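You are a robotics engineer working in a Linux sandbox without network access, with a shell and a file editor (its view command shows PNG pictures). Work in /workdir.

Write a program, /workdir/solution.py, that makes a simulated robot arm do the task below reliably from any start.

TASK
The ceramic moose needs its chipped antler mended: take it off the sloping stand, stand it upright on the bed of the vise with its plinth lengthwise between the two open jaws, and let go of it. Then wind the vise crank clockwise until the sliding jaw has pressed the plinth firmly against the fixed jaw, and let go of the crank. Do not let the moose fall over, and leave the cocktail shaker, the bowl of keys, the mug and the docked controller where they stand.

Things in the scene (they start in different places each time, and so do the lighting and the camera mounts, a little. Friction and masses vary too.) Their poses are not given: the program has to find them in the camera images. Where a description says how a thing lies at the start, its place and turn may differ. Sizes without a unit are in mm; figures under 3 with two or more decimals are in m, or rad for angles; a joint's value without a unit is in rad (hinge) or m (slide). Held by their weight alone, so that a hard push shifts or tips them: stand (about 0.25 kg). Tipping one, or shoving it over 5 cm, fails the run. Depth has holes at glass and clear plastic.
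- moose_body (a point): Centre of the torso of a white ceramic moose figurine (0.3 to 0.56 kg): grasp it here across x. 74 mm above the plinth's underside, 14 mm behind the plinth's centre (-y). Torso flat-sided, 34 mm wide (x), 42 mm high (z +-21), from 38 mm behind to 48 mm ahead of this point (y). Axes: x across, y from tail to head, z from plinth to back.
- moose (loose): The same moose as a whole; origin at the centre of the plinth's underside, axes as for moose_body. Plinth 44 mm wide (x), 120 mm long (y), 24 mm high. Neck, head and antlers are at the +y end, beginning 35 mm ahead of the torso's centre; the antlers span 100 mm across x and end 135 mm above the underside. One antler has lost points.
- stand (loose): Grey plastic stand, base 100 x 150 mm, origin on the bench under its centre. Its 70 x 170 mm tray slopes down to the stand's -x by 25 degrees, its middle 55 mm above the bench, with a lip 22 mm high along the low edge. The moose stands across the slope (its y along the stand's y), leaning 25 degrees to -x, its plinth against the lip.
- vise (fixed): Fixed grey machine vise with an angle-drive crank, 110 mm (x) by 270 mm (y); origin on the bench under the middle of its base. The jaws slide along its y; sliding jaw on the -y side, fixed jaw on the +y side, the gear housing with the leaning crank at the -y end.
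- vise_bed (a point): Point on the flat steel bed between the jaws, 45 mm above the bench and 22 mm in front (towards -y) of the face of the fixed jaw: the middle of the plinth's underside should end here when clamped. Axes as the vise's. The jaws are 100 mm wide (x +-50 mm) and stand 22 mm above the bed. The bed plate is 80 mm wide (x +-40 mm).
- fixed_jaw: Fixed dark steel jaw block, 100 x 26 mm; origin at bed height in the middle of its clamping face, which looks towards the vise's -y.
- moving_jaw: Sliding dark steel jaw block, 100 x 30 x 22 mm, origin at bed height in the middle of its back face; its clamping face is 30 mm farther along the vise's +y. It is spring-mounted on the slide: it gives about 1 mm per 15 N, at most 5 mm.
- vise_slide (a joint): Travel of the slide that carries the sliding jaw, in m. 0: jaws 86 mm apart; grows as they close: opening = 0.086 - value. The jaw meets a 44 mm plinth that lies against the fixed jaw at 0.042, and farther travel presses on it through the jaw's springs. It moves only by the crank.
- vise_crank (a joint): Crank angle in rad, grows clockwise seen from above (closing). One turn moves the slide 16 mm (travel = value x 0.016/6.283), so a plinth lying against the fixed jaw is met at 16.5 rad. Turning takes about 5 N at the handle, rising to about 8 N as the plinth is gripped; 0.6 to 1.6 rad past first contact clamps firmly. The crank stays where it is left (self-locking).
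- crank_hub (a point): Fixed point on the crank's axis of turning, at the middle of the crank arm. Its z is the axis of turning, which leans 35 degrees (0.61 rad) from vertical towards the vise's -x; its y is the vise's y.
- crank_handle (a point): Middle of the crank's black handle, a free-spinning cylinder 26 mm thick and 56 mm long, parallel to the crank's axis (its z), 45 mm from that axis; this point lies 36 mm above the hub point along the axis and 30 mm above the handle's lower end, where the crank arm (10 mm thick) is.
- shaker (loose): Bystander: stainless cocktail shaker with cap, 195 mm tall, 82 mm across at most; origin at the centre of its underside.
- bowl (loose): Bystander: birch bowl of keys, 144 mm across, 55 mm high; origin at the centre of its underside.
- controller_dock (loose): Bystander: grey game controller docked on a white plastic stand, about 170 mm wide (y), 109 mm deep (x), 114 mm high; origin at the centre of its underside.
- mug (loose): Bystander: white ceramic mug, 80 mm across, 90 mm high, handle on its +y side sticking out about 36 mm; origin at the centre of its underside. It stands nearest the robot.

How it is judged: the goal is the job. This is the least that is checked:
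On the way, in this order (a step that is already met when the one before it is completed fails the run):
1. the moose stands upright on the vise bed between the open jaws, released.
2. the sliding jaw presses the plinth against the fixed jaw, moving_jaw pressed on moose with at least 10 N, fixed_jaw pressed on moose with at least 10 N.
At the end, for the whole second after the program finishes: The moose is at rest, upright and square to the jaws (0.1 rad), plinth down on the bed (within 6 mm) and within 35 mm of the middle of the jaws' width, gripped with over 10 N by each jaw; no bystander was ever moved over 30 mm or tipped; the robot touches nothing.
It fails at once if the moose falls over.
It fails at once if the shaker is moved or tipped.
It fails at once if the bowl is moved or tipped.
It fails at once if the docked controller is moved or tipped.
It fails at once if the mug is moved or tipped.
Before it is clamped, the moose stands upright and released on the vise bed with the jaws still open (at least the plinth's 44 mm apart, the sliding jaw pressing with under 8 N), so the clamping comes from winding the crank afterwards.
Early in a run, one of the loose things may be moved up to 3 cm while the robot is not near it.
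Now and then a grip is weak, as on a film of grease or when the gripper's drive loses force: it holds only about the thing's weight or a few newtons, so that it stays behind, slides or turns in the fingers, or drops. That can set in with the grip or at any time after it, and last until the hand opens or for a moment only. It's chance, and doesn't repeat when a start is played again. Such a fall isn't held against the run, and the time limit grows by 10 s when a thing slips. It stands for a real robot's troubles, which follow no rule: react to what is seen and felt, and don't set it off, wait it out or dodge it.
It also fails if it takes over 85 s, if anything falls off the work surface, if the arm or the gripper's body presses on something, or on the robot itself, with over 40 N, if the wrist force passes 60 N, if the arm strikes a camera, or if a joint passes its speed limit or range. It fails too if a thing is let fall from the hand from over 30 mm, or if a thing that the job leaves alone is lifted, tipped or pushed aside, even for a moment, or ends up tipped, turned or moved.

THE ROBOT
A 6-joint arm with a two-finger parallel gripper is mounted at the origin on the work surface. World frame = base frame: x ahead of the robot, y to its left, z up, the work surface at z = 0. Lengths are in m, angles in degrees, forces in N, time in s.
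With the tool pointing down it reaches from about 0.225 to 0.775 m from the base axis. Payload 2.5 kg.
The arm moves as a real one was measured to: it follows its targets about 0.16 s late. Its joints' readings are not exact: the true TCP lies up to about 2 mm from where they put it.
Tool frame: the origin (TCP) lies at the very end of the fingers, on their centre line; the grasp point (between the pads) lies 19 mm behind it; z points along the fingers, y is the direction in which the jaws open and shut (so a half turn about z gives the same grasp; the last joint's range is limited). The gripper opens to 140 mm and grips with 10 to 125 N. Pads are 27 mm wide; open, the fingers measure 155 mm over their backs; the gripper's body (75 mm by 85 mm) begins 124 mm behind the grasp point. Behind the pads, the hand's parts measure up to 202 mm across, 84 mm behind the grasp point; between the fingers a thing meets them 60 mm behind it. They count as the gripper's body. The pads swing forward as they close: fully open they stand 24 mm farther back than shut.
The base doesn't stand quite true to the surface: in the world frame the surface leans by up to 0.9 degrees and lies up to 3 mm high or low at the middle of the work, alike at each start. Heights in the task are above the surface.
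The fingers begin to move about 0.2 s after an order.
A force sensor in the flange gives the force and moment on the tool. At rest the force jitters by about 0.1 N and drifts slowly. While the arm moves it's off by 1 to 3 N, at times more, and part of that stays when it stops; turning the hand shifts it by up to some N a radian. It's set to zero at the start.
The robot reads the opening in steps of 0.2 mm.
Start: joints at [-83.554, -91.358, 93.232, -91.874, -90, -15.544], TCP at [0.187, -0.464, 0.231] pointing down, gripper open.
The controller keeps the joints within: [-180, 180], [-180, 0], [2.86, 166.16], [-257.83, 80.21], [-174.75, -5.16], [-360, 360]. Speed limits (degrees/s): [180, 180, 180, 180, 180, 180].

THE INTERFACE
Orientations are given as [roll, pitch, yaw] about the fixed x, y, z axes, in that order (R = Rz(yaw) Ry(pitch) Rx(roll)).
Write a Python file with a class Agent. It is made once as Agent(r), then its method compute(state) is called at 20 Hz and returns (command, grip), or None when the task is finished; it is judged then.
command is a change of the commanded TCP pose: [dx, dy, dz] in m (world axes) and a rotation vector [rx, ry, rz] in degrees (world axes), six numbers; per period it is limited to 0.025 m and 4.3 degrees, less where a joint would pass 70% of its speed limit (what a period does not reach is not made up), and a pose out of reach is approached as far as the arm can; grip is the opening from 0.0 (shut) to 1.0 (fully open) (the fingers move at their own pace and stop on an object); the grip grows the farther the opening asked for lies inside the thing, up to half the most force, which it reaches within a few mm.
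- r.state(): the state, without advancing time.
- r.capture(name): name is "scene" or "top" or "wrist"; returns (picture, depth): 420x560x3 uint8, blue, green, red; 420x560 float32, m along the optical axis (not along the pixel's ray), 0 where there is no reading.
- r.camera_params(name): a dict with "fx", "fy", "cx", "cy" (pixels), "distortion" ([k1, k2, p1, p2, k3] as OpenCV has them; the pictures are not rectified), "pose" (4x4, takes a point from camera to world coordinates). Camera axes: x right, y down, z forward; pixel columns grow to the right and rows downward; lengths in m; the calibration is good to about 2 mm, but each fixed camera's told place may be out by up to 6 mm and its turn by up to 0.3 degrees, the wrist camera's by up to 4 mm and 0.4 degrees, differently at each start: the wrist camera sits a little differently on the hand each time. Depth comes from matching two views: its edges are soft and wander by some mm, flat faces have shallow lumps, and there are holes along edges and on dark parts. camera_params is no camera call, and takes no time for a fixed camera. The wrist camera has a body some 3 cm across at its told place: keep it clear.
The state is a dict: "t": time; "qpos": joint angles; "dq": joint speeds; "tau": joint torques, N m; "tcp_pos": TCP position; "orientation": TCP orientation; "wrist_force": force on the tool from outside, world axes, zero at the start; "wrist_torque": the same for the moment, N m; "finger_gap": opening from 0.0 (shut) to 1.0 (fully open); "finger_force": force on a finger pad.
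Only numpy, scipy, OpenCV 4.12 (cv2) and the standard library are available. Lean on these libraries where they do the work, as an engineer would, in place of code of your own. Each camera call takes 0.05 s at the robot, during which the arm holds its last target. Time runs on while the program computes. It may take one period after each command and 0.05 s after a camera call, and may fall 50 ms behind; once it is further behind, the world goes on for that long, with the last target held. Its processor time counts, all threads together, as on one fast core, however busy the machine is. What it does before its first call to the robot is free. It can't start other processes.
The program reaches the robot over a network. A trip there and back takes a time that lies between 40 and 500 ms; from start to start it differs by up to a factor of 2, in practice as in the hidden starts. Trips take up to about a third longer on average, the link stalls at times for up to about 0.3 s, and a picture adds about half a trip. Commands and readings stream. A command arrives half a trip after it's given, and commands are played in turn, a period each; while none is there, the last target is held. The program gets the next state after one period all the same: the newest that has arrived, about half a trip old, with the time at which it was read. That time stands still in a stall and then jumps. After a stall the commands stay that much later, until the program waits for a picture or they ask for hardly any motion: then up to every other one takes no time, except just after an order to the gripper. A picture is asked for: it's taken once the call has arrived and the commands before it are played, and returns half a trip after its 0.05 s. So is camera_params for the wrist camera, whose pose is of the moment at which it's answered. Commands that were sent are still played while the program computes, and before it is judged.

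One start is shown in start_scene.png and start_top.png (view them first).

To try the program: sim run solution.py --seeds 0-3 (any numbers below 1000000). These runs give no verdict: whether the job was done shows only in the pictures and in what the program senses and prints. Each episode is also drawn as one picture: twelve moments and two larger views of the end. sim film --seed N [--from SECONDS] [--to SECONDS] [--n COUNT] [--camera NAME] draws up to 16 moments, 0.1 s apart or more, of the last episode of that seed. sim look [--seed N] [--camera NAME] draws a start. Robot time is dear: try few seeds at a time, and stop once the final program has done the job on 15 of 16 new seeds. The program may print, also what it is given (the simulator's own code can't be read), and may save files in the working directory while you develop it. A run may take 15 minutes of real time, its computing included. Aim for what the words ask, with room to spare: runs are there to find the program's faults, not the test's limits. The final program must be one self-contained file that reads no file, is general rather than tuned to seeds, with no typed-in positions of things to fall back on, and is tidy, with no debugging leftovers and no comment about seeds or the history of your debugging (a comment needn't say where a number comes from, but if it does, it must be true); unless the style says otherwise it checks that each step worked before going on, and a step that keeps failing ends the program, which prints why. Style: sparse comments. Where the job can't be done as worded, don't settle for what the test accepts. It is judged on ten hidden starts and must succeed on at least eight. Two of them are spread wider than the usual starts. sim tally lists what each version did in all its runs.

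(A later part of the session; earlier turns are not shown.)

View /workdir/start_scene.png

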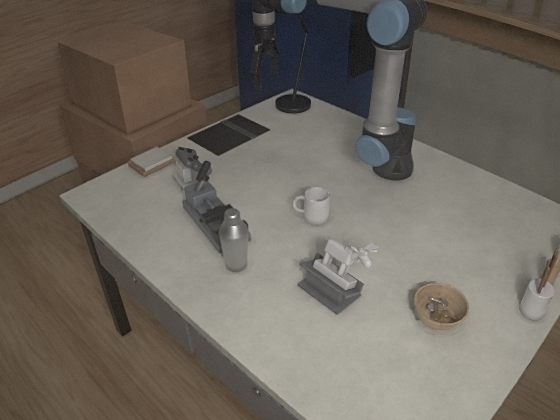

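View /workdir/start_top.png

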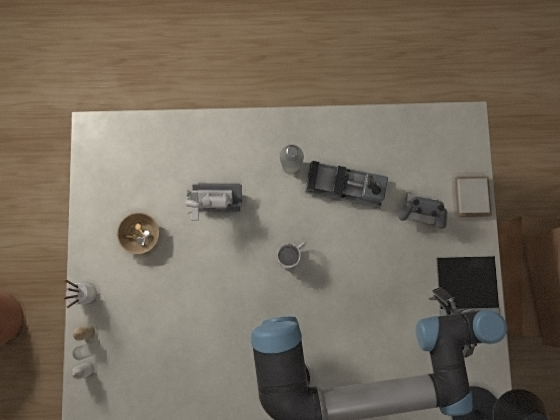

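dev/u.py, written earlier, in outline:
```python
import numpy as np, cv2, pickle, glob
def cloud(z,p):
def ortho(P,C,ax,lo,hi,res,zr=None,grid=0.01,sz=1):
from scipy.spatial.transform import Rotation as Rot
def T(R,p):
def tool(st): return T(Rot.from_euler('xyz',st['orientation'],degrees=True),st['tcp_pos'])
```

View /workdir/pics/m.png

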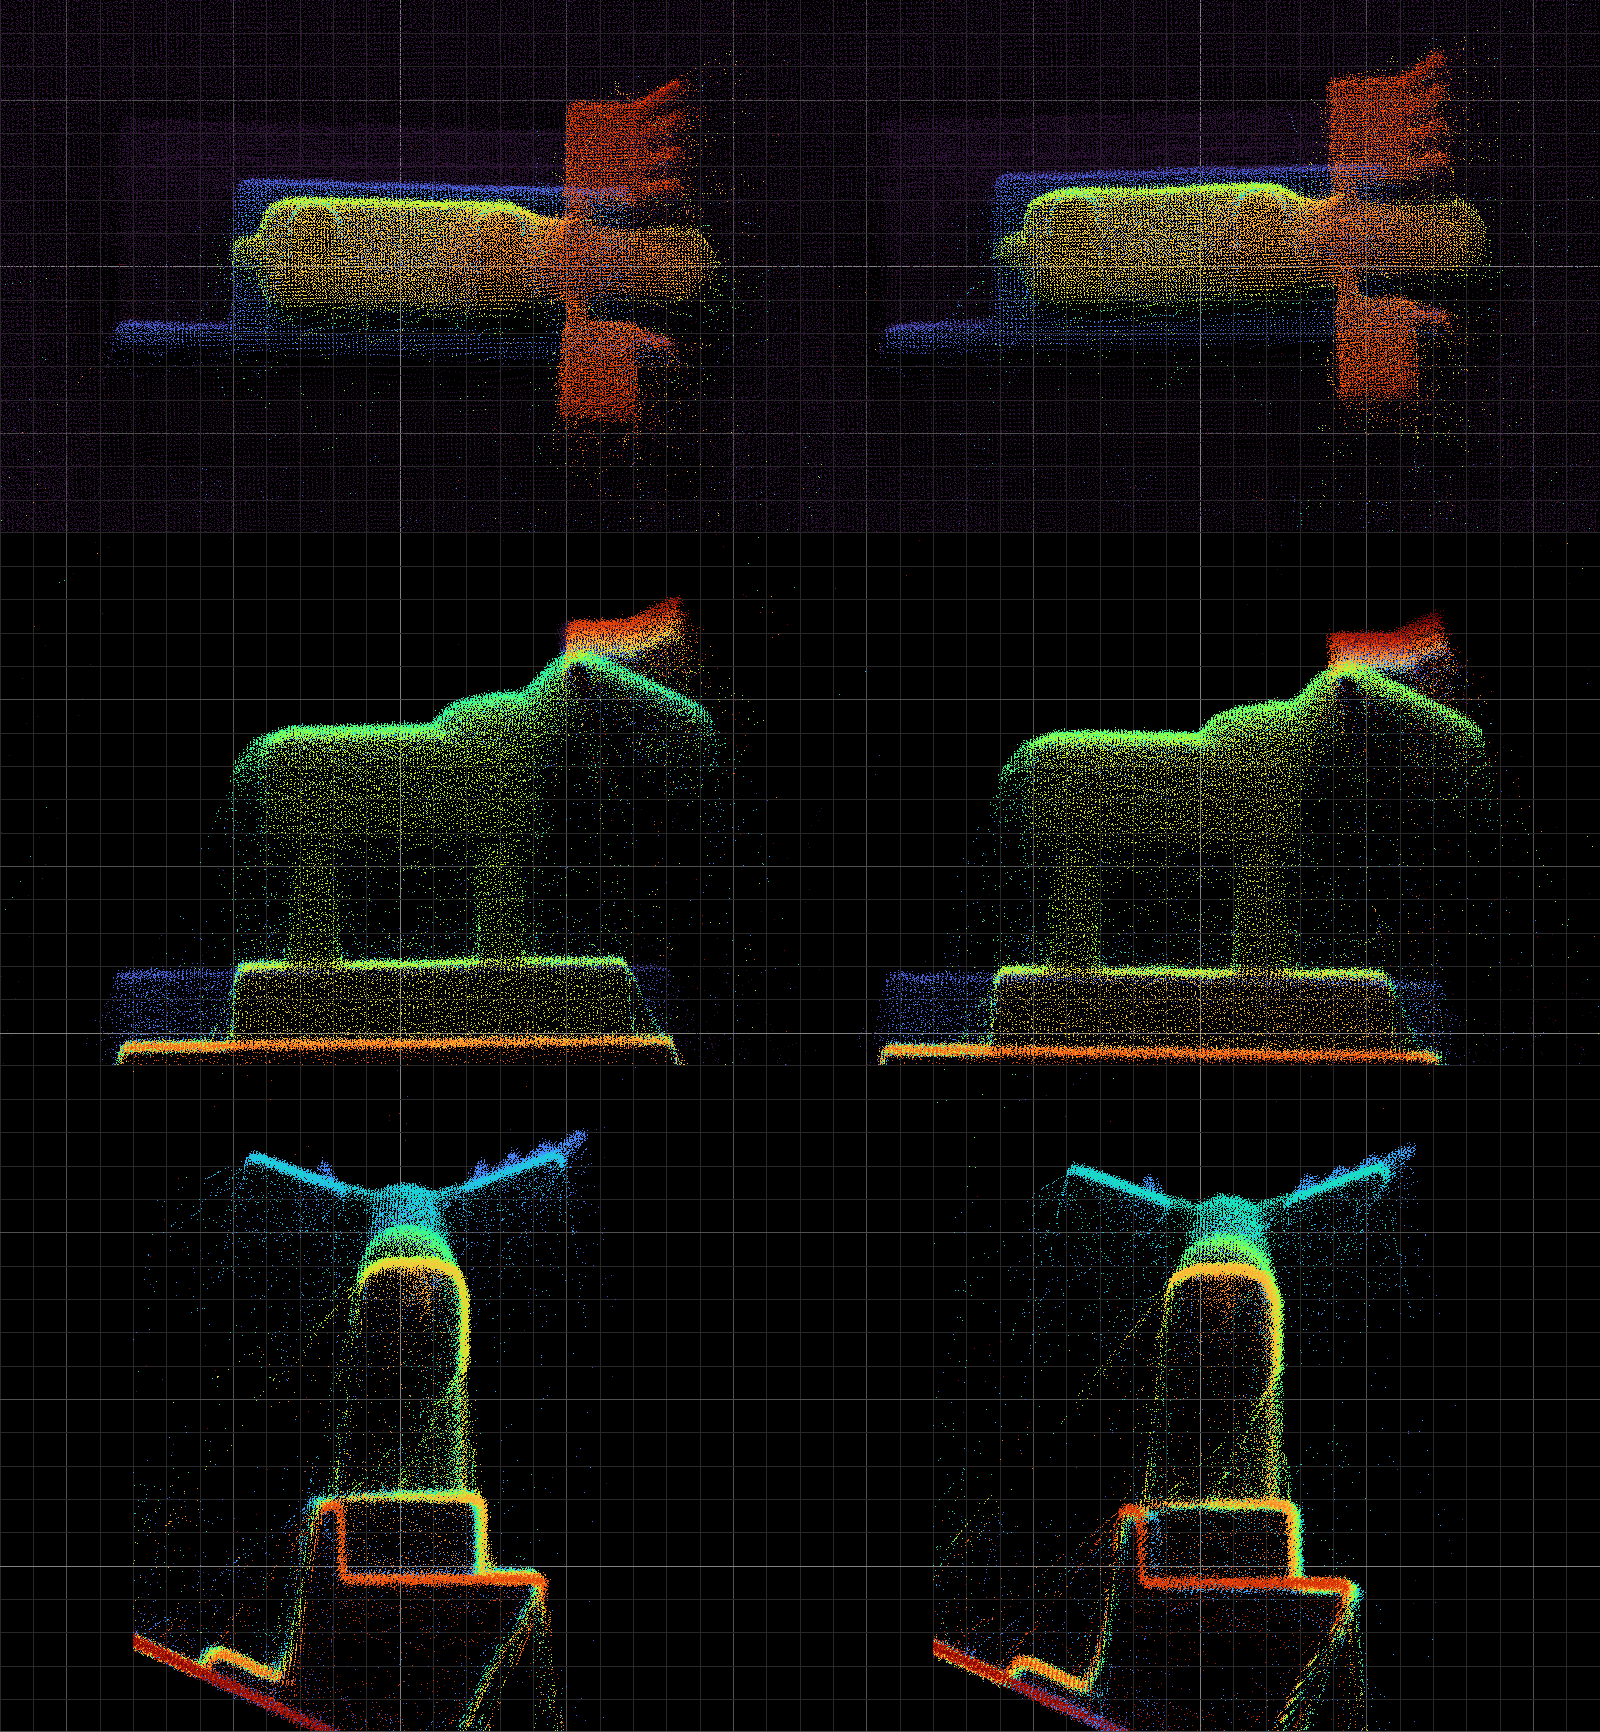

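```bash
cd /workdir/dev; cat > fitm.py <<'E'
from u import *
from scipy.optimize import least_squares
np.set_printoptions(precision=1,suppress=True,linewidth=150)
cal=pickle.load(open('../data/cal.pkl','rb'))
def clean(z,p):
    P=cloud(z,dict(p,pose=np.eye(4)))
    N=np.cross(np.roll(P,-1,0)-np.roll(P,1,0),np.roll(P,-1,1)-np.roll(P,1,1))
    c=abs((N*P).sum(2))/(np.linalg.norm(N,axis=2)*np.linalg.norm(P,axis=2)+1e-15)
    return P,(cv2.erode((z>0).astype('u1'),np.ones((3,3)))>0)&(c>.3)
def box(P,c,h,r=0,e=(0,0,0)):
    q=abs((P-c)@Rot.from_euler('xyz',e,degrees=True).as_matrix())-h+r
    return np.linalg.norm(np.maximum(q,0),axis=1)+np.minimum(q.max(1),0)-r
def cyl(P,c,r,h):
    q=P-c;q=np.c_[np.hypot(q[:,0],q[:,1])-r,abs(q[:,2])-h]
    return np.linalg.norm(np.maximum(q,0),axis=1)+np.minimum(q.max(1),0)
def moose(P,a):
    P=np.c_[abs(P[:,0]),P[:,1:]]
    return np.min([box(P,(0,0,12),(22,60,12),2),box(P,(0,-9,74),(17,43,21),a[0]),
     box(P,(0,a[1],a[2]),(a[3],a[4],a[3]),a[3]),box(P,(0,a[5],a[6]),(a[7],a[8],a[7]),a[7],(a[9],0,0)),
     box(P,(0,a[10],a[11]),(a[12],a[13],a[12]),a[12],(a[14],0,0)),box(P,(a[15],a[16],a[17]),(a[18],a[19],2),1,(0,a[20],0)),
     box(P,(a[21],a[22],40),(a[24],a[24],25),a[24]),box(P,(a[21],a[23],40),(a[24],a[24],25),a[24]),box(P,(0,a[25],a[26]),(5,5,8),5)],0)
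am=[8,18,89,14,18,35,96,11,23,40,60,97,11,28,-25,32,50,119,16,12,-18,9,-35,21,7.5,-53,83]
def vise(P,a,sl,ph):
    H=(P-(a[0],a[1],a[2]))@Rot.from_euler('y',-35,degrees=True).as_matrix()
    H=H@Rot.from_euler('z',np.pi-ph).as_matrix();yf=a[3]
    return np.min([box(P,(0,0,15),(55,135,a[4]-15)),box(P,(0,a[5],22.5),(40,120,22.5)),box(P,(0,yf+13,56),(50,13,11)),box(P,(0,yf-86+sl-15,56),(50,15,11)),
      box(P,(0,yf-86+sl-a[6],54),(a[7],7,9)),box(P,(0,a[8],55),(a[9],a[10],a[11]-55),3),box(P,(0,-40+sl,56),(7,30,7),7),
      cyl(H,(0,0,-30),a[12],30),cyl(H,(0,0,0),a[13],a[14]),box(H,(22.5,0,0),(22.5,a[15],5)),cyl(H,(45,0,36),13,28)],0)
av=[-20,-97,115,104,30,0,37,25,-97,42,36,80,12,15,6,9]
def pose(x): return T(Rot.from_rotvec(x[3:6]/100),x[:3])
Pm=[];Pv=[]
for sd in (0,1):
    d,_=pickle.load(open('../data/c1_%d.pkl'%sd,'rb'))
    V,vy,M,my=[((.574,.284),-19,(.59,-.1),10),((.534,-.31),18,(.544,.126),-3)][sd]
    def get(F,ds):
        o=[]
        for tag,im,z,p,st in ds:
            P,ok=clean(z,p);o.append(ap(inv(F)@p['pose']@cal[sd],P[ok&(z>.24)])*1e3)
        return np.vstack(o)
    F=T(Rot.from_euler('y',-.0125)*Rot.from_euler('z',my,degrees=True),[*M,0])@T(Rot.from_euler('y',-25,degrees=True),[0,0,.055])
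    P=get(F,d[7:13])-[(3,9.5,-3.5),(7,-1,-6)][sd];P=P[(moose(P,am)<6)&(P[:,2]>6)&((P[:,2]>28)|(P[:,0]>-18))];Pm.append(P[::len(P)//3000])
    F=T(Rot.from_euler('y',-.0125)*Rot.from_euler('z',vy,degrees=True),[*V,0])
    P=get(F,d[1:7])-[(0,-6.5,0),(4,-15,1)][sd];P=P[(vise(P,av,*[(1,.3),(19,1.1)][sd])<6)&(P[:,2]>6)];Pv.append(P[::len(P)//5000])
f=lambda x:np.concatenate([moose(ap(pose(x[6*i:]),Pm[i]),x[12:]) for i in (0,1)]+[.05*(x[12:]-am)])
s=least_squares(f,np.r_[np.zeros(12),am],loss='cauchy',f_scale=1,max_nfev=40);print(s.x[:12],list(enumerate(s.x[12:].round(1).tolist())),np.median(abs(s.fun)),np.mean(abs(s.fun)<2))
f=lambda x:np.concatenate([vise(ap(pose(x[6*i:]),Pv[i]),x[16:],*x[12+2*i:14+2*i]) for i in (0,1)]+[.05*(x[16:]-av)])
s=least_squares(f,np.r_[np.zeros(12),1,.3,19,1.1,av],loss='cauchy',f_scale=1,max_nfev=40);print(s.x[:12],s.x[12:16].round(3).tolist(),list(enumerate(s.x[16:].round(1).tolist())),np.median(abs(s.fun)),np.mean(abs(s.fun)<2))
def hand(P,a):
    P=np.c_[P[:,0],abs(P[:,1]),P[:,2]]
    return np.min([box(P,(0,a[0]+3.5,-56),(a[1],3.5,32)),box(P,(0,a[2],-120),(a[3],6,30),0,(a[4],0,0)),box(P,(0,a[5],-125),(a[6],5,22),0,(a[7],0,0))],0)
ah=[70,13,56,13,-40,84,12,-25]
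for sd in (0,1):
    d,_=pickle.load(open('../data/c1_%d.pkl'%sd,'rb'))
    X=inv(tool(d[1][4]))@d[1][3]['pose']
    P,ok=clean(d[1][2],d[1][3]);P=ap(X@cal[sd],P[ok&(d[1][2]<.24)])*1e3;P=P[(P[:,2]>-140)][::4]
    s=least_squares(lambda a:hand(P,a),ah,loss='cauchy',f_scale=.5);print(s.x,np.median(abs(s.fun)),np.mean(abs(s.fun)<1),len(P))
E
time python3 fitm.py
```

```bash
cd /workdir; rm pics/look*; for s in $(seq 8 31); do sim look --seed $s --camera top; done | awk '{print $2}' > /tmp/l; python3 -c "
import cv2,numpy as np
ims=[cv2.imread(l.strip())[100:330,60:520] for l in open('/tmp/l')]
cv2.imwrite('pics/m.png',np.vstack([np.hstack(ims[i:i+4]) for i in range(0,24,4)]))"
```

View /workdir/pics/m.png

```text
[ 1.  -0.7 -0.2 -1.8 -0.  -2.7  0.4  0.9 -0.2  0.7  0.3  2.7] [(0, 11.7), (1, 21.0), (2, 88.7), (3, 15.3), (4, 20.2), (5, 37.6), (6, 95.1), (7, 13.0), (8, 24.2), (9, 45.3), (10, 60.5), (11, 96.9), (12, 12.2), (13, 28.6), (14, -26.8), (15, 28.7), (16, 55.7), (17, 117.7), (18, 20.7), (19, 14.0), (20, -19.3), (21, 8.1), (22, -35.9), (23, 20.0), (24, 8.4), (25, -51.4), (26, 84.4)] 0.48415018665140863 0.991984912776992
[ 0.6  8.2  0.7 -0.   0.1  0.9  0.2  8.   0.3  0.2  0.1  0.4] [1.593, 0.315, 18.911, 1.125] [(0, -19.3), (1, -89.4), (2, 113.1), (3, 112.7), (4, 30.0), (5, -8.9), (6, 38.6), (7, 24.9), (8, -87.6), (9, 41.5), (10, 35.4), (11, 79.7), (12, 13.4), (13, 15.8), (14, 7.7), (15, 9.4)] 0.5950222771985807 0.9717157780624815
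[ 69.7  13.4  55.9  11.6 -43.8  81.2  21.1 -25.4] 0.5955856146418554 0.6719554030874786 2332
[ 69.9  13.4  57.1  11.6 -42.5  82.6  11.  -24.4] 0.5245584035777346 0.7606663957740756 2461

real	0m12.698s
user	0m35.599s
sys	0m0.508s
```

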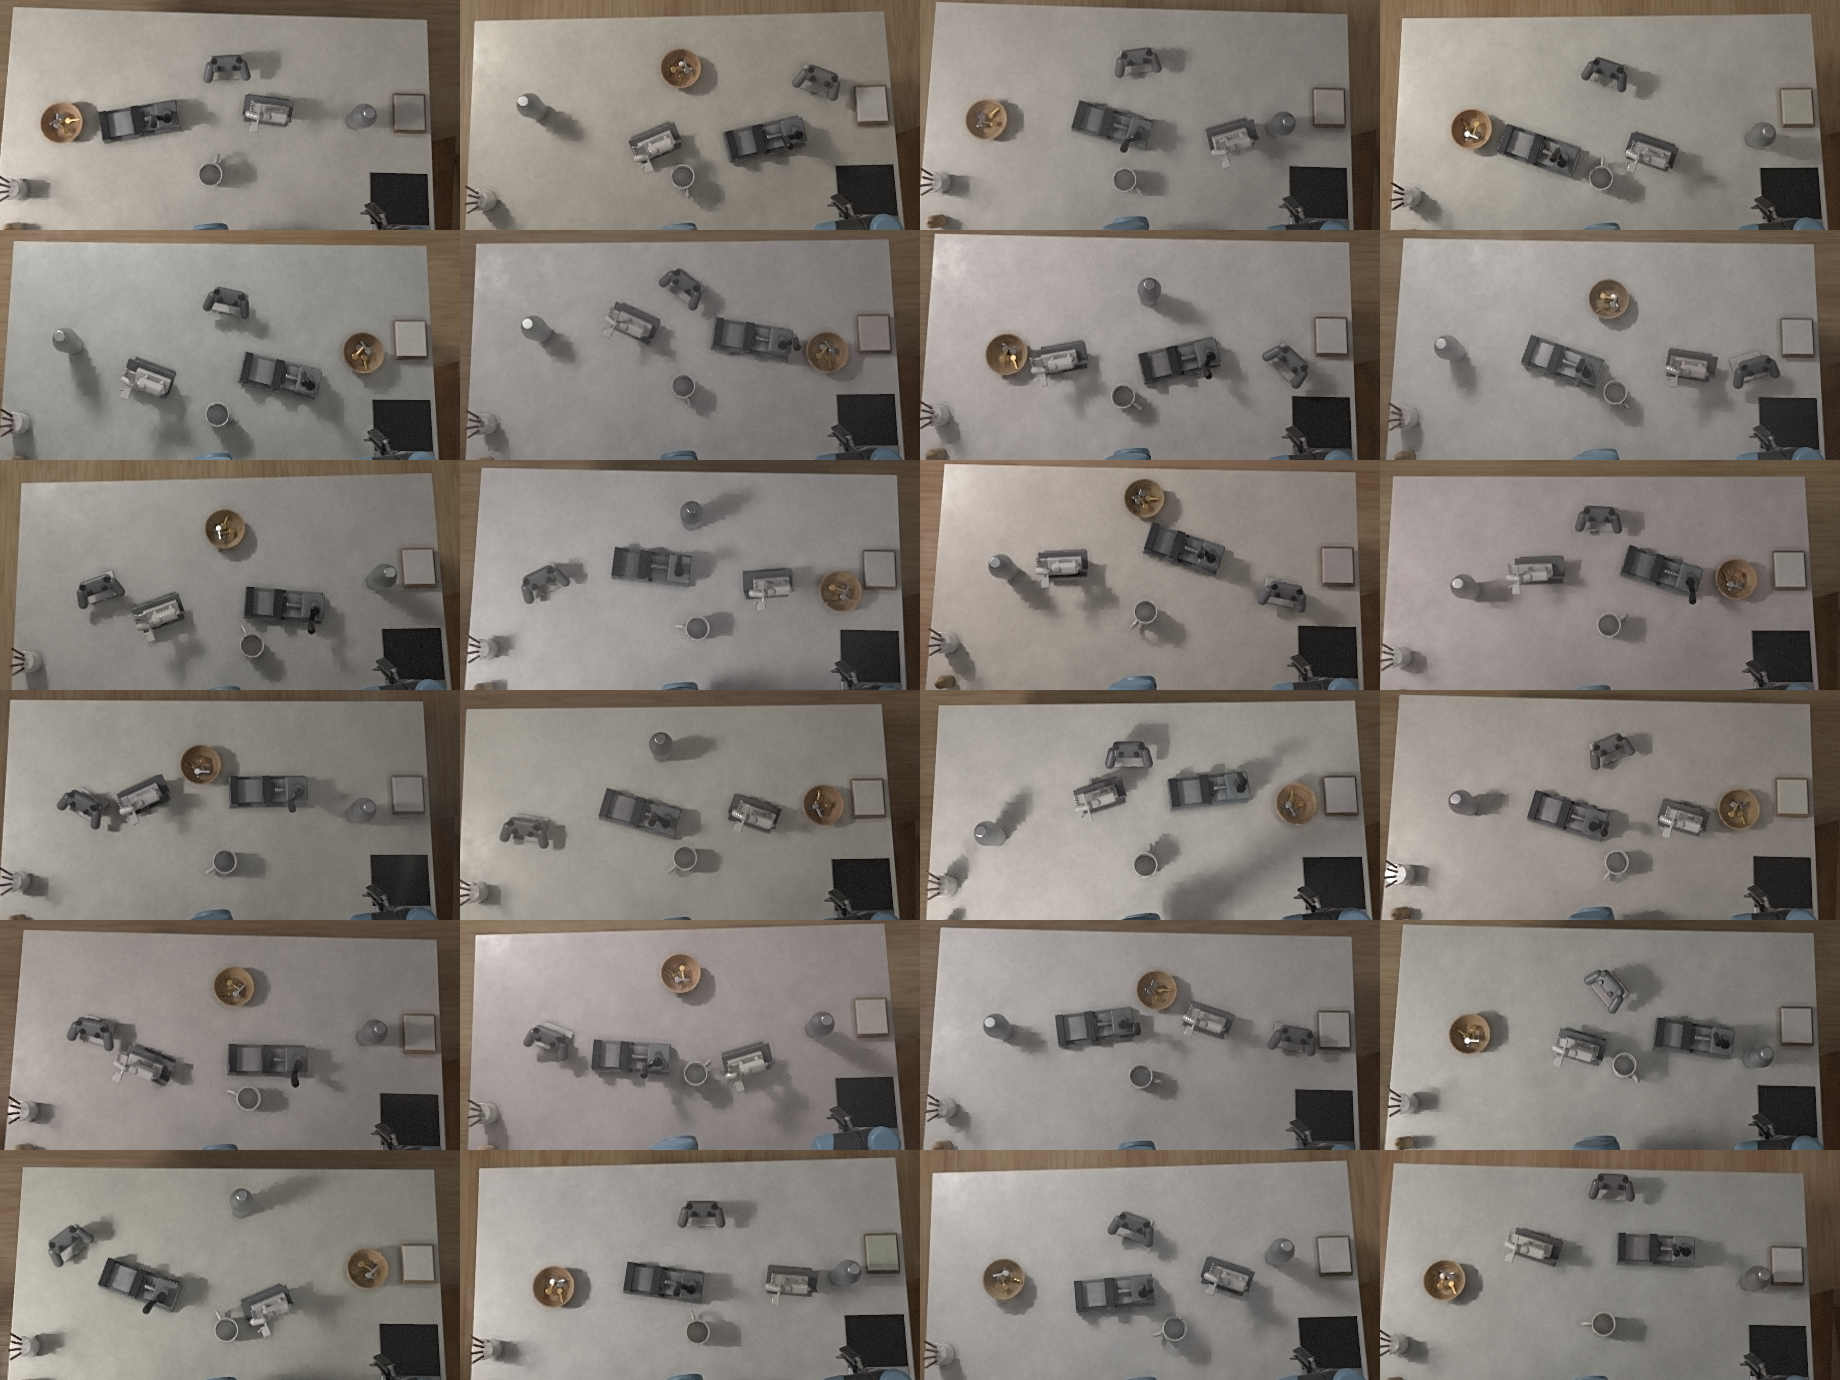

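```bash
cd /workdir; cat > solution.py <<'E'
"""Take the moose off its stand, stand it in the vise and wind the vise shut on its plinth.

Poses are 4x4 matrices in metres; the shape models are signed distances in millimetres.
"""
import cv2
import numpy as np
from scipy import ndimage
from scipy.optimize import least_squares
from scipy.spatial import cKDTree
from scipy.spatial.transform import Rotation

inv, norm = np.linalg.inv, np.linalg.norm

DT = 0.05
STROKE = 0.140
TRAVEL_Z = 0.235
CELL = 0.005
MAP_LOW, MAP_SIZE = np.array([0.15, -0.65]), (150, 260)

BED_Z = 0.045
FULL_OPENING = 0.086
PLINTH_WIDTH = 0.044
TORSO_WIDTH = 0.034
HANDLE_WIDTH = 0.026
CRANK_RADIUS = 0.045
LEAD = 0.016 / (2 * np.pi)
CONTACT_ANGLE = (FULL_OPENING - PLINTH_WIDTH) / LEAD
CLAMP_ANGLE = CONTACT_ANGLE + 1.1


class Failure(Exception):
    pass


def pose(xyz=(0, 0, 0), rpy=(0, 0, 0)):
    T = np.eye(4)
    T[:3, :3] = Rotation.from_euler("xyz", rpy, degrees=True).as_matrix()
    T[:3, 3] = xyz
    return T


def nudge(xyz, rotvec):
    T = np.eye(4)
    T[:3, :3] = Rotation.from_rotvec(rotvec).as_matrix()
    T[:3, 3] = xyz
    return T


def apply(T, points):
    return points @ T[:3, :3].T + T[:3, 3]


def shifted(T, offset):
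    return pose(offset) @ T


def turn_between(A, B):
    return Rotation.from_matrix(B[:3, :3] @ A[:3, :3].T).as_rotvec()


def angle(u, v):
    return np.degrees(np.arccos(np.clip(u @ v, -1, 1)))


def thin(points, count):
    return points[:: max(1, len(points) // count)]


# The vise frame has its origin on the bench, under the middle of the fixed jaw's face.
HUB = pose((-0.0193, -0.2021, 0.1131), (0, -35, 0))
TRAY = pose((0, 0, 0.055), (0, -25, 0))
GRASP = pose((0, -0.004, 0.052), (180, 0, 90))


def box(p, centre, half, radius=0, rpy=None):
    q = p - centre
    if rpy:
        q = q @ pose(rpy=rpy)[:3, :3]
    x, y, z = (np.abs(q) - half + radius).T
    outside = np.sqrt(np.maximum(x, 0) ** 2 + np.maximum(y, 0) ** 2 + np.maximum(z, 0) ** 2)
    return outside + np.minimum(np.maximum(np.maximum(x, y), z), 0) - radius


def cylinder(p, centre, radius, half):
    x, y, z = (p - centre).T
    r, z = np.hypot(x, y) - radius, np.abs(z) - half
    return np.hypot(np.maximum(r, 0), np.maximum(z, 0)) + np.minimum(np.maximum(r, z), 0)


def moose_shape(p):
    p = np.c_[np.abs(p[:, 0]), p[:, 1:]]
    return np.min([
        box(p, (0, 0, 12), (22, 60, 12), 2),
        box(p, (0, -9, 74), (17, 43, 21), 11.7),
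        box(p, (0, 21, 88.7), (15.3, 20.2, 15.3), 15.3),
        box(p, (0, 37.6, 95.1), (13, 24.2, 13), 13, (45, 0, 0)),
        box(p, (0, 60.5, 96.9), (12.2, 28.6, 12.2), 12.2, (-27, 0, 0)),
        box(p, (28.7, 55.7, 117.7), (20.7, 14, 2), 1, (0, -19.3, 0)),
        box(p, (8.1, -36, 40), (8.4, 8.4, 25), 8.4),
        box(p, (8.1, 20, 40), (8.4, 8.4, 25), 8.4),
        box(p, (0, -51.4, 84.4), (5, 5, 8), 5)], axis=0)


def moose_on_stand_shape(p):
    on_tray = apply(inv(TRAY), p / 1000) * 1000
    return np.min([moose_shape(on_tray), box(p, (0, 0, 4), (50, 75, 4)),
                   box(on_tray, (5, 0, -3), (35, 85, 3)), box(on_tray, (-26, 0, 11), (4, 85, 11))], axis=0)


def vise_body_shape(p):
    on_hub = apply(inv(HUB), p / 1000) * 1000
    return np.min([
        box(p, (0, -104, 15), (55, 135, 15)),
        box(p, (0, -104, 22.5), (40, 120, 22.5)),
        box(p, (0, 13, 56), (50, 13, 11)),
        box(p, (0, -200.3, 55), (41.5, 35.4, 24.7), 3),
        cylinder(on_hub, (0, 0, -30), 13.4, 30),
        cylinder(on_hub, (0, 0, 0), 15.8, 7.7)], axis=0)


def slide_shape(p, travel):
    face = travel - 86
    return np.min([box(p, (0, face - 15, 56), (50, 15, 11)), box(p, (0, face - 38.6, 54), (25, 7, 9)),
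                   box(p, (0, face - 75, 56), (7, 40, 7), 7)], axis=0)


def crank_shape(p, turn):
    p = apply(inv(HUB @ pose(rpy=(0, 0, 180 - np.degrees(turn)))), p / 1000) * 1000
    return np.minimum(box(p, (22.5, 0, 0), (22.5, 9.4, 5)), cylinder(p, (45, 0, 36), 13, 28))


def vise_shape(p, travel, turn):
    return np.min([vise_body_shape(p), slide_shape(p, travel), crank_shape(p, turn)], axis=0)


def open_fingers_shape(p):
    p = np.c_[p[:, 0], np.abs(p[:, 1]), p[:, 2]]
    return np.min([box(p, (0, 73.3, -56), (13.4, 3.5, 32)),
                   box(p, (0, 56.5, -120), (11.6, 6, 30), 0, (-43, 0, 0)),
                   box(p, (0, 82.5, -125), (11.6, 5, 22), 0, (-25, 0, 0))], axis=0)


def spoke(turn):
    """Direction of the crank arm in the hub frame."""
    return np.array([-np.cos(turn), np.sin(turn), 0])


def local(T, points):
    return apply(inv(T), points) * 1000


def fit(shape, points, start, extra=(), gates=(10, 4), slack=(50, 50, 50, 20, 20, 20)):
    """Fit a shape's pose and extra parameters to the points; slack is the start's doubt in mm and degrees.

    Returns the pose, the extra parameters and the points that lie on the fitted shape.
    """
    p = local(start, points)
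    x = np.r_[np.zeros(6), extra]

    def distance(x, p):
        return shape(apply(inv(nudge(x[:3], np.radians(x[3:6]))), p), *x[6:])

    for gate in gates:
        near = thin(p[np.abs(distance(x, p)) < gate], 150 * 24 // gate)
        if len(near) < 30:
            return start, extra, points[:0]
        x = least_squares(lambda x: np.r_[distance(x, near), x[:6] / slack], x, loss="cauchy",
                          f_scale=gate / 4, x_scale="jac", ftol=1e-3, max_nfev=12).x
    return start @ nudge(x[:3] / 1000, np.radians(x[3:6])), x[6:], points[np.abs(distance(x, p)) < 2.5]


def bench_frame(points):
    """Frame lying in the bench surface."""
    p = thin(points[(np.abs(points[:, 2]) < 0.03) & (points[:, 0] > 0.2) & (points[:, 0] < 0.8)
                    & (np.abs(points[:, 1]) < 0.55)], 3000)
    if len(p) < 200:
        raise Failure("the bench is not in view")
    A = np.c_[p[:, :2], np.ones(len(p))]
    a, b, c = least_squares(lambda x: A @ x - p[:, 2], np.zeros(3), lambda x: A, loss="cauchy", f_scale=0.003).x
    return nudge((0, 0, c), (b, -a, 0))


def height_template(shape, centre, reach):
    """Heights of a shape seen from above, on a square grid about the given centre."""
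    axis = np.arange(-reach, reach + 1) * CELL * 1000
    levels = np.arange(0, 190, 3.0)
    grid = np.stack(np.meshgrid(axis + centre[0], axis + centre[1], levels, indexing="ij"), -1)
    solid = shape(grid.reshape(-1, 3)).reshape(grid.shape[:3]) < 1.5
    return ((solid * levels).max(axis=2) / 1000).astype(np.float32)


def height_map(points):
    cells = np.round((points[:, :2] - MAP_LOW) / CELL).astype(int)
    keep = np.all((cells >= 0) & (cells < MAP_SIZE), axis=1) & (points[:, 2] < 0.22)
    heights = np.full(MAP_SIZE, -1, np.float32)
    np.maximum.at(heights, tuple(cells[keep].T), np.maximum(points[keep, 2], 0).astype(np.float32))
    nearest = ndimage.distance_transform_edt(heights < 0, return_distances=False, return_indices=True)
    return heights[tuple(nearest)]


def match(heights, template, yaws, near=None, within=0.06):
    """Best placing of a height template: its relative misfit and its pose on the bench."""
    reach = len(template) // 2
    heights = np.pad(heights, reach)
    low, high = np.zeros(2, int), np.array(MAP_SIZE)
    if near is not None:
        low = np.clip((near[:2] - within - MAP_LOW) / CELL, 0, high - 1).astype(int)
        high = np.clip((near[:2] + within - MAP_LOW) / CELL, low + 1, high).astype(int)
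    heights = heights[low[0]:high[0] + 2 * reach, low[1]:high[1] + 2 * reach]
    best = (np.inf, None)
    for yaw in yaws:
        turned = cv2.warpAffine(template, cv2.getRotationMatrix2D((reach, reach), float(yaw), 1), template.shape)
        mask = cv2.dilate((turned > 0.004).astype(np.float32), np.ones((5, 5), np.uint8))
        misfit = cv2.matchTemplate(heights, turned, cv2.TM_SQDIFF, mask=mask) / np.sum(turned ** 2)
        cell = np.unravel_index(np.argmin(misfit), misfit.shape)
        if misfit[cell] < best[0]:
            best = (misfit[cell], pose((*(MAP_LOW + (low + cell) * CELL), 0), (0, 0, yaw)))
    return best


def yaw_of(T):
    return np.degrees(np.arctan2(-T[0, 1], T[1, 1]))


class Camera:
    def __init__(self, robot, name):
        self.robot, self.name = robot, name
        told = robot.camera_params(name)
        self.mount = np.array(told["pose"])
        K = np.array([[told["fx"], 0, told["cx"]], [0, told["fy"], told["cy"]], [0, 0, 1]])
        pixels = np.mgrid[:420, :560][::-1].reshape(2, -1).T.astype(np.float32)
        rays = cv2.undistortPoints(pixels[:, None], K, np.array(told["distortion"])).reshape(420, 560, 2)
        self.rays = np.dstack([rays, np.ones((420, 560), np.float32)])
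        self.focal = told["fx"]

    def points(self, steepest=3.0):
        """Points in the frame the camera is mounted in and their brightness, without smeared edges."""
        picture, depth = self.robot.capture(self.name)
        slope = np.hypot(*np.gradient(depth)) * self.focal
        good = (cv2.erode(depth, np.ones((3, 3), np.uint8)) > 0) & (slope < steepest * depth)
        grey = cv2.cvtColor(picture, cv2.COLOR_BGR2GRAY)
        return apply(self.mount, self.rays[good] * depth[good, None]), grey[good]


class Agent:
    def __init__(self, r):
        self.vise_template = height_template(
            lambda p: np.minimum(vise_body_shape(p), slide_shape(p, 10)), (0, -104), 32)
        self.stand_template = height_template(moose_on_stand_shape, (0, 0), 28)
        self.robot = r
        self.grip = 1.0
        self.steps = self.job()

    def compute(self, state):
        self.state = state
        try:
            return next(self.steps, None)
        except Failure as why:
            print(f"Stopped at {state['t']:.1f} s: {why}")
            return None

    def note(self, *a):
        pass

    # Motion

    def tool(self):
        return pose(self.state["tcp_pos"], self.state["orientation"])

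    def gap(self):
        return self.state["finger_gap"] * STROKE

    def force(self):
        return np.array(self.state["wrist_force"])

    def step(self, target):
        command = np.r_[target[:3, 3] - self.target[:3, 3], np.degrees(turn_between(self.target, target))]
        self.target = target
        return command, self.grip

    def wait(self, seconds):
        for _ in range(round(seconds / DT)):
            yield self.step(self.target)

    def move(self, goal, speed=0.35, spin=75, stop=None):
        """Straight move with a smooth start and end; False if stop() cut it short."""
        start = self.target
        shift, turn = goal[:3, 3] - start[:3, 3], turn_between(start, goal)
        seconds = max(np.pi / 2 * max(norm(shift) / speed, np.degrees(norm(turn)) / spin),
                      np.sqrt(5 * norm(shift) / 1.0), 0.2)
        for s in (1 - np.cos(np.linspace(0, np.pi, int(seconds / DT) + 2)[1:])) / 2:
            if stop and stop():
                return False
            T = nudge((0, 0, 0), s * turn) @ start
            T[:3, 3] = start[:3, 3] + s * shift
            yield self.step(T)
        return True

    def settle(self):
        """Wait until the arm is reported at rest on its target."""
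        for _ in range(40):
            yield self.step(self.target)
            T = self.tool()
            if (norm(T[:3, 3] - self.target[:3, 3]) < 0.0005 and norm(turn_between(T, self.target)) < 0.003
                    and np.abs(self.state["dq"]).max() < 1.0):
                return
        self.note("resync", self.tool()[:3, 3] - self.target[:3, 3])
        self.target = self.tool()

    def travel(self, goal):
        """Move to a pose by way of a height that clears everything on the bench."""
        if norm((goal - self.target)[:2, 3]) > 0.06:
            if self.target[2, 3] < TRAVEL_Z - 0.02:
                yield from self.move(shifted(self.target, (0, 0, TRAVEL_Z - self.target[2, 3])))
            if goal[2, 3] < TRAVEL_Z - 0.02:
                yield from self.move(shifted(goal, (0, 0, TRAVEL_Z - goal[2, 3])))
        yield from self.move(goal)

    def open_to(self, width):
        self.grip = width / STROKE
        for _ in range(60):
            yield self.step(self.target)
            if abs(self.gap() - width) < 0.004 and self.state["finger_force"] < 1:
                return
        raise Failure("the fingers do not open")

    def close_on(self, width, squeeze):
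        """Close the fingers; True if they come to hold something of the given width."""
        self.grip = (width - squeeze) / STROKE
        gaps = []
        for _ in range(60):
            yield self.step(self.target)
            gaps.append((self.state["t"], self.gap()))
            recent = [g for t, g in gaps if t > self.state["t"] - 0.25]
            if len(gaps) > 8 and np.ptp(recent) < 0.0005 and (gaps[0][1] - self.gap()) > 0.005 and len(set(t for t, g in gaps[-4:])) > 2:
                break
        self.note("closed", self.gap(), self.state["finger_force"])
        return abs(self.gap() - width) < 0.004 and self.state["finger_force"] > 1

    def mean_force(self, periods=4):
        readings = []
        for _ in range(periods):
            yield self.step(self.target)
            readings.append(self.force())
        return np.mean(readings, axis=0)

    # Perception

    def survey(self):
        points, _ = Camera(self.robot, "top").points(steepest=np.inf)
        points = apply(inv(bench_frame(points)), points)
        heights = height_map(points)
        self.obstacles = points[(points[:, 2] > 0.03) & (points[:, 2] < 0.22) & (points[:, 0] > 0.2)]
        yaws = np.arange(-80, 81, 8)
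        vise_misfit, vise = match(heights, self.vise_template, yaws)
        moose_misfit, stand = match(heights, self.stand_template, yaws)
        self.note("survey", vise_misfit, moose_misfit, vise[:2, 3], yaw_of(vise), stand[:2, 3], yaw_of(stand))
        if max(vise_misfit, moose_misfit) > 0.25:
            raise Failure("the vise or the moose is not to be seen from above")
        self.vise, self.moose = vise @ pose((0, 0.104, 0)), stand @ TRAY

    def calibrate_wrist(self):
        """Correct the wrist camera's told mounting by where it sees the open fingers."""
        self.wrist = Camera(self.robot, "wrist")
        self.wrist.mount = inv(self.tool()) @ self.wrist.mount
        points, _ = self.wrist.points()
        points = thin(points[(points[:, 2] > -0.14) & (points[:, 2] < -0.02)], 3000)
        seen, _, on_fingers = fit(open_fingers_shape, points, np.eye(4), gates=(8, 3), slack=(5, 5, 5, .02, .02, .02))
        self.note("cal", seen[:3, 3] * 1e3, np.degrees(turn_between(np.eye(4), seen)), len(on_fingers) / len(points))
        if len(on_fingers) < 0.5 * len(points):
            raise Failure("the wrist camera does not see the fingers where they should be")
        self.wrist.mount = inv(seen) @ self.wrist.mount

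    def look(self):
        """World points from the wrist camera, and which of them are pale enough to be the moose."""
        yield from self.settle()
        points, grey = self.wrist.points()
        self.state = self.robot.state()
        on_hand = (points[:, 2] < 0.002) & (np.abs(points[:, 0]) < 0.024) & (np.abs(points[:, 1]) > self.gap() / 2 - 0.002)
        keep = ~on_hand & (points[:, 2] > -0.1)
        points, grey = apply(self.tool(), points[keep]), grey[keep]
        return points, grey > 0.6 * np.median(grey[points[:, 2] < 0.02])

    def measure_vise(self, points, pale, rough=False):
        bench = bench_frame(points)
        if rough:
            _, found = match(height_map(apply(inv(bench), points[::2])), self.vise_template,
                             yaw_of(self.vise) + np.arange(-9, 10, 3), apply(self.vise, np.array([0, -0.104, 0])), 0.03)
            self.vise = bench @ found @ pose((0, 0.104, 0))
        p = local(self.vise, points)
        keep = (np.abs(p[:, 0]) < 115) & (np.abs(p[:, 1] + 115) < 160) & (p[:, 2] > 8)
        points, p = points[keep], p[keep]
        loose = p[vise_body_shape(p) > 5]
        travels, turns = np.arange(0, 46, 2.0), np.arange(0, 2 * np.pi, 0.1)
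        low, high = thin(loose[loose[:, 2] < 75], 600), thin(loose[loose[:, 2] > 85], 400)
        travel = travels[np.argmax([np.sum(np.abs(slide_shape(low, s)) < 3) for s in travels])]
        turn = turns[np.argmax([np.sum(np.abs(crank_shape(high, a)) < 4) for a in turns])]
        self.vise, (travel, turn), seen = fit(vise_shape, thin(points, 8000), self.vise, (travel, turn), gates=(8, 3))
        on_handle = np.sum(np.abs(crank_shape(local(self.vise, points), turn)) < 2.5)
        self.crank = turn + 2 * np.pi * np.round((travel / 1000 / LEAD - turn) / (2 * np.pi))
        self.note("vise", self.vise[:3, 3] * 1e3, Rotation.from_matrix(self.vise[:3, :3]).as_euler("xyz", degrees=True),
                  "travel", travel, self.crank * LEAD * 1e3, "crank", self.crank, len(seen), on_handle)
        if len(seen) < 1500 or on_handle < 100:
            raise Failure("the vise and its crank cannot be made out")

    def measure_moose(self, points, guess, **options):
        p = local(guess, points)
        near = points[np.all(np.abs(p - (0, 10, 70)) < (90, 120, 100), axis=1) & (points[:, 2] > 0.012)]
        found, _, seen = fit(moose_shape, thin(near, 5000), guess, **options)
        self.note("moose", found[:3, 3] * 1e3, Rotation.from_matrix(found[:3, :3]).as_euler("xyz", degrees=True), len(seen), len(thin(near, 5000)))
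        return found if len(seen) > 500 else None

    # The job

    def vise_view(self):
        return self.vise @ pose((-0.01, -0.12, 0.08), (0, -25, 0)) @ pose((0, 0, 0.16), (180, 0, 0))

    def find_moose(self):
        yield from self.travel(self.moose @ GRASP @ pose((0, 0, -0.15)))
        points, pale = yield from self.look()
        bench = bench_frame(points)
        misfit, stand = match(height_map(apply(inv(bench), points[::2])), self.stand_template,
                              yaw_of(self.moose) + np.arange(-20, 21, 4), self.moose[:3, 3])
        self.note("stand", misfit)
        self.moose = self.measure_moose(points[pale], bench @ stand @ TRAY)
        if self.moose is None:
            raise Failure("the moose is not on its stand")

    def held_pose(self, guess):
        """The moose's pose in the tool frame, or None if it is not in the hand."""
        points, pale = yield from self.look()
        found = self.measure_moose(points[pale], self.tool() @ guess, gates=(20, 8, 3), slack=(1, 50, 50, 30, 0.3, 0.3))
        if found is not None:
            rel = GRASP @ inv(self.tool()) @ found
            self.note("held", rel[:3, 3] * 1e3, np.degrees(turn_between(np.eye(4), rel)), self.force(), self.state["wrist_torque"])
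        return None if found is None else inv(self.tool()) @ found

    def pick(self):
        self.grip = 0.064 / STROKE
        yield from self.move(self.moose @ GRASP @ pose((0, 0, -0.075)))
        points, pale = yield from self.look()
        self.moose = self.measure_moose(points[pale], self.moose)
        yield from self.move(self.moose @ GRASP, 0.1)
        yield from self.settle()
        yield from self.close_on(TORSO_WIDTH, 0.008)
        yield from self.move(shifted(self.target, (0, 0, 0.02)), 0.06)
        return (yield from self.held_pose(inv(GRASP)))

    def seat(self):
        spare = FULL_OPENING - self.crank * LEAD - PLINTH_WIDTH
        return self.vise @ pose((0, -PLINTH_WIDTH / 2 - min(0.006, spare / 2), BED_Z), (0, 0, -90))

    def carry(self, held):
        a, b = self.moose[:2, 3], self.seat()[:2, 3]
        along = np.clip((self.obstacles[:, :2] - a) @ (b - a) / norm(b - a) ** 2, 0, 1)
        beside = norm(self.obstacles[:, :2] - a - along[:, None] * (b - a), axis=1)
        other = moose_shape(local(self.first_moose, self.obstacles)) > 20
        height = max(self.obstacles[(beside < 0.11) & other, 2].max(initial=0), 0.08) + 0.035
        self.note("carry", height)
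        yield from self.move(shifted(self.target, (0, 0, height - (self.target @ held)[2, 3])), 0.2)
        yield from self.move(shifted(self.seat(), (0, 0, height - BED_Z)) @ inv(held), 0.25)
        yield from self.move(self.seat() @ pose((0, 0, 0.04)) @ inv(held), 0.2)
        return (yield from self.held_pose(held))

    def set_down(self, place, held):
        yield from self.move(place @ pose((0, 0, 0.003)) @ inv(held), 0.06)
        yield from self.settle()
        rest = yield from self.mean_force()
        for i in range(50):
            if (self.force() - rest)[2] > 2.5:
                break
            yield self.step(shifted(self.target, (0, 0, -0.00012)))
        yield from self.settle()
        self.note("down", 3 - i * .12, self.force() - rest)
        yield from self.open_to(0.06)
        yield from self.move(self.target @ pose((0, 0, -0.10)), 0.25)

    def handle_grip(self, turn, roll):
        return self.vise @ HUB @ pose(CRANK_RADIUS * spoke(turn) + (0, 0, 0.022), (180, 0, roll))

    def wind(self):
        roll = 0
        self.grip = 0.052 / STROKE
        grip = self.handle_grip(self.crank, roll)
        yield from self.move(grip @ pose((0, 0, -0.07)))
        yield from self.move(grip, 0.1)
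        yield from self.settle()
        rest = yield from self.mean_force()
        yield from self.close_on(HANDLE_WIDTH, 0.002)
        hub = self.vise @ HUB
        self.note("wind", self.force() - rest)
        turn, rate, offset, radial = self.crank, 0.0, np.zeros(3), 0.0
        self.trace = []
        while turn < CLAMP_ANGLE:
            f = hub[:3, :3].T @ (self.force() - rest)
            at = apply(inv(hub), self.state["tcp_pos"])
            now = np.arctan2(at[1], -at[0])
            now += 2 * np.pi * np.round((turn - 1 - now) / (2 * np.pi))
            outward, along = f @ spoke(now), f @ spoke(now + np.pi / 2)
            self.trace.append((self.state["t"], turn, now, outward, along, f[2], self.gap() * 1e3, self.state["finger_force"], *(offset * 1e3), radial * 1e3, np.hypot(*at[:2]) * 1e3))
            if norm(f) > 35:
                self.note("force", f)
                break
            offset += DT * 0.00005 * (outward * spoke(now) + (0, 0, f[2]))
            radial += DT * 0.000025 * outward
            rate = min(rate + 2 * DT, 1.2, np.sqrt(2 * 1.0 * (CLAMP_ANGLE - turn)) + 0.05)
            turn += rate * DT
            yield self.step(shifted(self.handle_grip(turn, roll), hub[:3, :3] @ (offset + radial * spoke(turn))))
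        yield from self.settle()
        yield from self.open_to(0.05)
        yield from self.move(self.target @ pose((0, 0, -0.07)), 0.2)

    def job(self):
        self.target = self.tool()
        self.survey()
        self.first_moose = self.moose
        self.calibrate_wrist()
        yield from self.travel(self.vise_view())
        self.measure_vise(*(yield from self.look()), rough=True)
        yield from self.find_moose()
        held = yield from self.pick()
        if held is None:
            raise Failure("lost")
        held = yield from self.carry(held)
        if held is None:
            raise Failure("lost")
        yield from self.set_down(self.seat(), held)
        self.grip = 1.0
        yield from self.move(self.vise_view())
        points, pale = yield from self.look()
        self.measure_vise(points, pale)
        self.moose = self.measure_moose(points[pale], self.seat())
        self.note("placed", (inv(self.vise) @ self.moose)[:3, 3] * 1e3)
        yield from self.wind()
        self.grip = 1.0
        yield from self.move(self.vise_view())
        points, pale = yield from self.look()
        self.measure_vise(points, pale)
        self.moose = self.measure_moose(points[pale], self.seat())
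        self.note("placed", (inv(self.vise) @ self.moose)[:3, 3] * 1e3)
E
cat > dev/wrap.txt <<'E'


import pickle, time
np.set_printoptions(precision=2, suppress=True, linewidth=200)
class Spy:
    def __init__(s, r): s.r = r; s.shots = []; s.par = {}
    def state(s): return s.r.state()
    def camera_params(s, n): s.par[n] = s.r.camera_params(n); return s.par[n]
    def capture(s, n):
        o = s.r.capture(n); s.shots.append((n, o[0], o[1], s.r.state())); return o
Base = Agent
class Agent(Base):
    def __init__(s, r):
        s.log = []; s.trace = []; super().__init__(Spy(r))
    def note(s, *a):
        print('%5.1f' % s.state['t'], *[round(float(x), 4) if isinstance(x, (float, np.floating)) else x for x in a])
    def compute(s, st):
        o = None
        try:
            o = super().compute(st)
            s.log.append((st, s.target.copy(), s.grip))
            return o
        finally:
            if o is None:
                tag = '%.4f' % s.robot.par['top']['pose'][0, 3]
                print('tag', tag)
                pickle.dump((s.log, s.trace, s.robot.shots, s.robot.par), open('/workdir/data/r_%s.pkl' % tag, 'wb'))
E
cat > dev/go.sh <<'E'
cd /workdir; cat solution.py dev/wrap.txt > dev/logged.py; sim run dev/logged.py --seeds $1
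E
cat > dev/off.py <<'E'
import sys; sys.path.insert(0,'/workdir')
from solution import *
import pickle,time
np.set_printoptions(precision=2, suppress=True, linewidth=200)
class R:
    def camera_params(s,n): return s.p[n]
    def capture(s,n): return s.c[n]
    def state(s): return s.st
for sd,f in enumerate(['c0_1799225320974','c0_1799225320991']):
    d=pickle.load(open('/workdir/data/%s.pkl'%f,'rb'));r=R();r.p={n:d[n][2] for n in('top','wrist')};r.c={n:d[n][:2] for n in('top','wrist')}
    a=Agent(r);a.note=print;a.state=d['st'];t=time.time();a.survey();print(time.time()-t);t=time.time();a.calibrate_wrist();print(time.time()-t)
    cal=pickle.load(open('/workdir/data/cal.pkl','rb'))[sd];X=inv(a.tool())@r.p['wrist']['pose'];E=X@cal@inv(a.wrist.mount);print('err',E[:3,3]*1e3,np.degrees(turn_between(np.eye(4),E)))
    a.settle=lambda:iter(())
    def look():
        try: next(a.look())
        except StopIteration as e: return e.value
    v0=a.vise
    for tag,im,z,p,st in pickle.load(open('/workdir/data/c1_%d.pkl'%sd,'rb'))[0][1:13]:
        r.c['wrist']=(im,z);r.st=st;t=time.time();P,pale=look();t1=time.time()
        if tag=='vise': a.vise=v0;a.measure_vise(P,pale,True)
        else:
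            b=bench_frame(P);m,s=match(height_map(apply(inv(b),P[::2])),a.stand_template,yaw_of(a.moose)+np.arange(-20,21,4),a.moose[:3,3]);a.measure_moose(P[pale],b@s@TRAY)
        print('     ',round(t1-t,2),round(time.time()-t1,2))
E
OMP_NUM_THREADS=1 python3 dev/off.py
```

```text
survey 0.14517488 0.111198045 [0.57 0.28] -15.999999999999996 [ 0.6  -0.09] 15.999999999999996
0.19561266899108887
cal [-2.39  0.63 -1.05] [ 0.78 -0.01 -0.23] 0.9400513845275478
0.05312037467956543
err [ 0.41 -0.39  2.1 ] [0.42 0.06 0.67]
vise [605.18 377.37   2.08] [  0.25  -0.17 -19.51] travel 1.8569147847470215 0.7391069381162975 crank 0.2902466158754257 13157 857
      0.02 0.07
vise [602.3  377.62   0.03] [ -0.03  -0.4  -18.91] travel 1.2705452590539208 0.7303269703870588 crank 0.2867987306108093 13647 800
      0.02 0.07
vise [603.45 374.28  -0.34] [ -0.51  -0.68 -19.21] travel 3.5054477331180904 0.7892104174967571 crank 0.30992220621804323 12692 660
      0.01 0.08
vise [605.02 374.88   1.43] [ -0.16  -0.41 -19.48] travel -0.2752859357800776 0.7560355366510186 crank 0.2968944609744571 13558 902
      0.01 0.08
vise [606.44 375.76   1.48] [ -0.07  -1.17 -18.93] travel 0.24380835207928803 0.7708337127736669 crank 0.30270569114863705 13202 822
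      0.01 0.09
vise [605.83 376.97   2.11] [  0.3   -1.11 -18.6 ] travel 0.22698980964467322 0.7995341724171207 crank 0.31397633529495267 13523 719
      0.01 0.08
moose [592.32 -89.38  55.08] [ -0.05 -26.16  12.59] 6160 6466
      0.01 0.07
moose [592.7  -89.71  55.65] [ -0.3  -26.47  12.84] 5011 5944
      0.01 0.07
moose [591.04 -91.48  54.82] [ -0.76 -26.11  12.56] 4659 5793
      0.01 0.06
moose [590.49 -90.43  54.97] [ -0.12 -25.66  12.67] 6042 6475
      0.01 0.07
moose [589.04 -89.02  55.3 ] [  0.28 -25.35  12.42] 6031 6624
      0.01 0.06
moose [589.58 -89.48  54.78] [ -0.14 -25.74  12.47] 4432 5660
      0.01 0.06
survey 0.1697639 0.121257655 [ 0.53 -0.31] 15.999999999999996 [0.55 0.14] -8.0
0.18873190879821777
cal [-2.1  -3.44 -0.33] [ 0.65 -0.01 -0.19] 0.9393382352941176
0.053347110748291016
err [ 0.44 -0.65 -0.27] [0.55 0.11 0.72]
vise [ 506.52 -223.34   -0.06] [-0.23 -0.1  18.37] travel 19.80628150630963 18.849429140779485 crank 7.4021535141292745 13397 1126
      0.01 0.08
vise [ 507.07 -224.43   -1.39] [-0.63 -0.33 18.4 ] travel 18.933660494614696 18.78767069099975 crank 7.377901027613635 14435 784
      0.01 0.1
vise [ 510.93 -227.3    -1.33] [-1.16 -0.74 18.03] travel 18.091253029260116 18.87402416858997 crank 7.4118119589648055 12214 758
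      0.01 0.08
vise [ 509.15 -226.77   -1.16] [-0.91 -0.55 18.49] travel 18.529638488995136 18.86103157839786 crank 7.4067097807274775 13862 1064
      0.01 0.08
vise [ 513.23 -224.46    0.18] [-0.74 -1.4  18.47] travel 20.128545724733915 18.882374794590994 crank 7.415091242127018 12583 827
      0.01 0.09
vise [ 511.64 -223.66   -0.56] [-0.33 -1.24 18.61] travel 18.458433620921845 20.248514602023175 crank 7.951573089977707 13368 757
      0.01 0.09
moose [553.93 122.9   52.39] [  0.33 -26.34  -4.19] 6086 6311
      0.01 0.07
moose [554.03 122.79  53.02] [  0.06 -26.36  -3.82] 4657 4764
      0.01 0.06
moose [551.12 121.03  51.84] [ -0.84 -25.75  -3.79] 4221 4479
      0.01 0.06
moose [550.96 121.44  52.68] [ -0.12 -25.77  -3.79] 6620 7313
      0.01 0.07
moose [549.03 124.52  52.76] [  0.55 -25.2   -4.28] 6390 6897
      0.01 0.06
moose [549.68 123.91  51.49] [  0.22 -25.47  -4.05] 4313 5587
      0.01 0.06
/workdir/solution.py:240: RuntimeWarning: invalid value encountered in multiply
  good = (cv2.erode(depth, np.ones((3, 3), np.uint8)) > 0) & (slope < steepest * depth)
```

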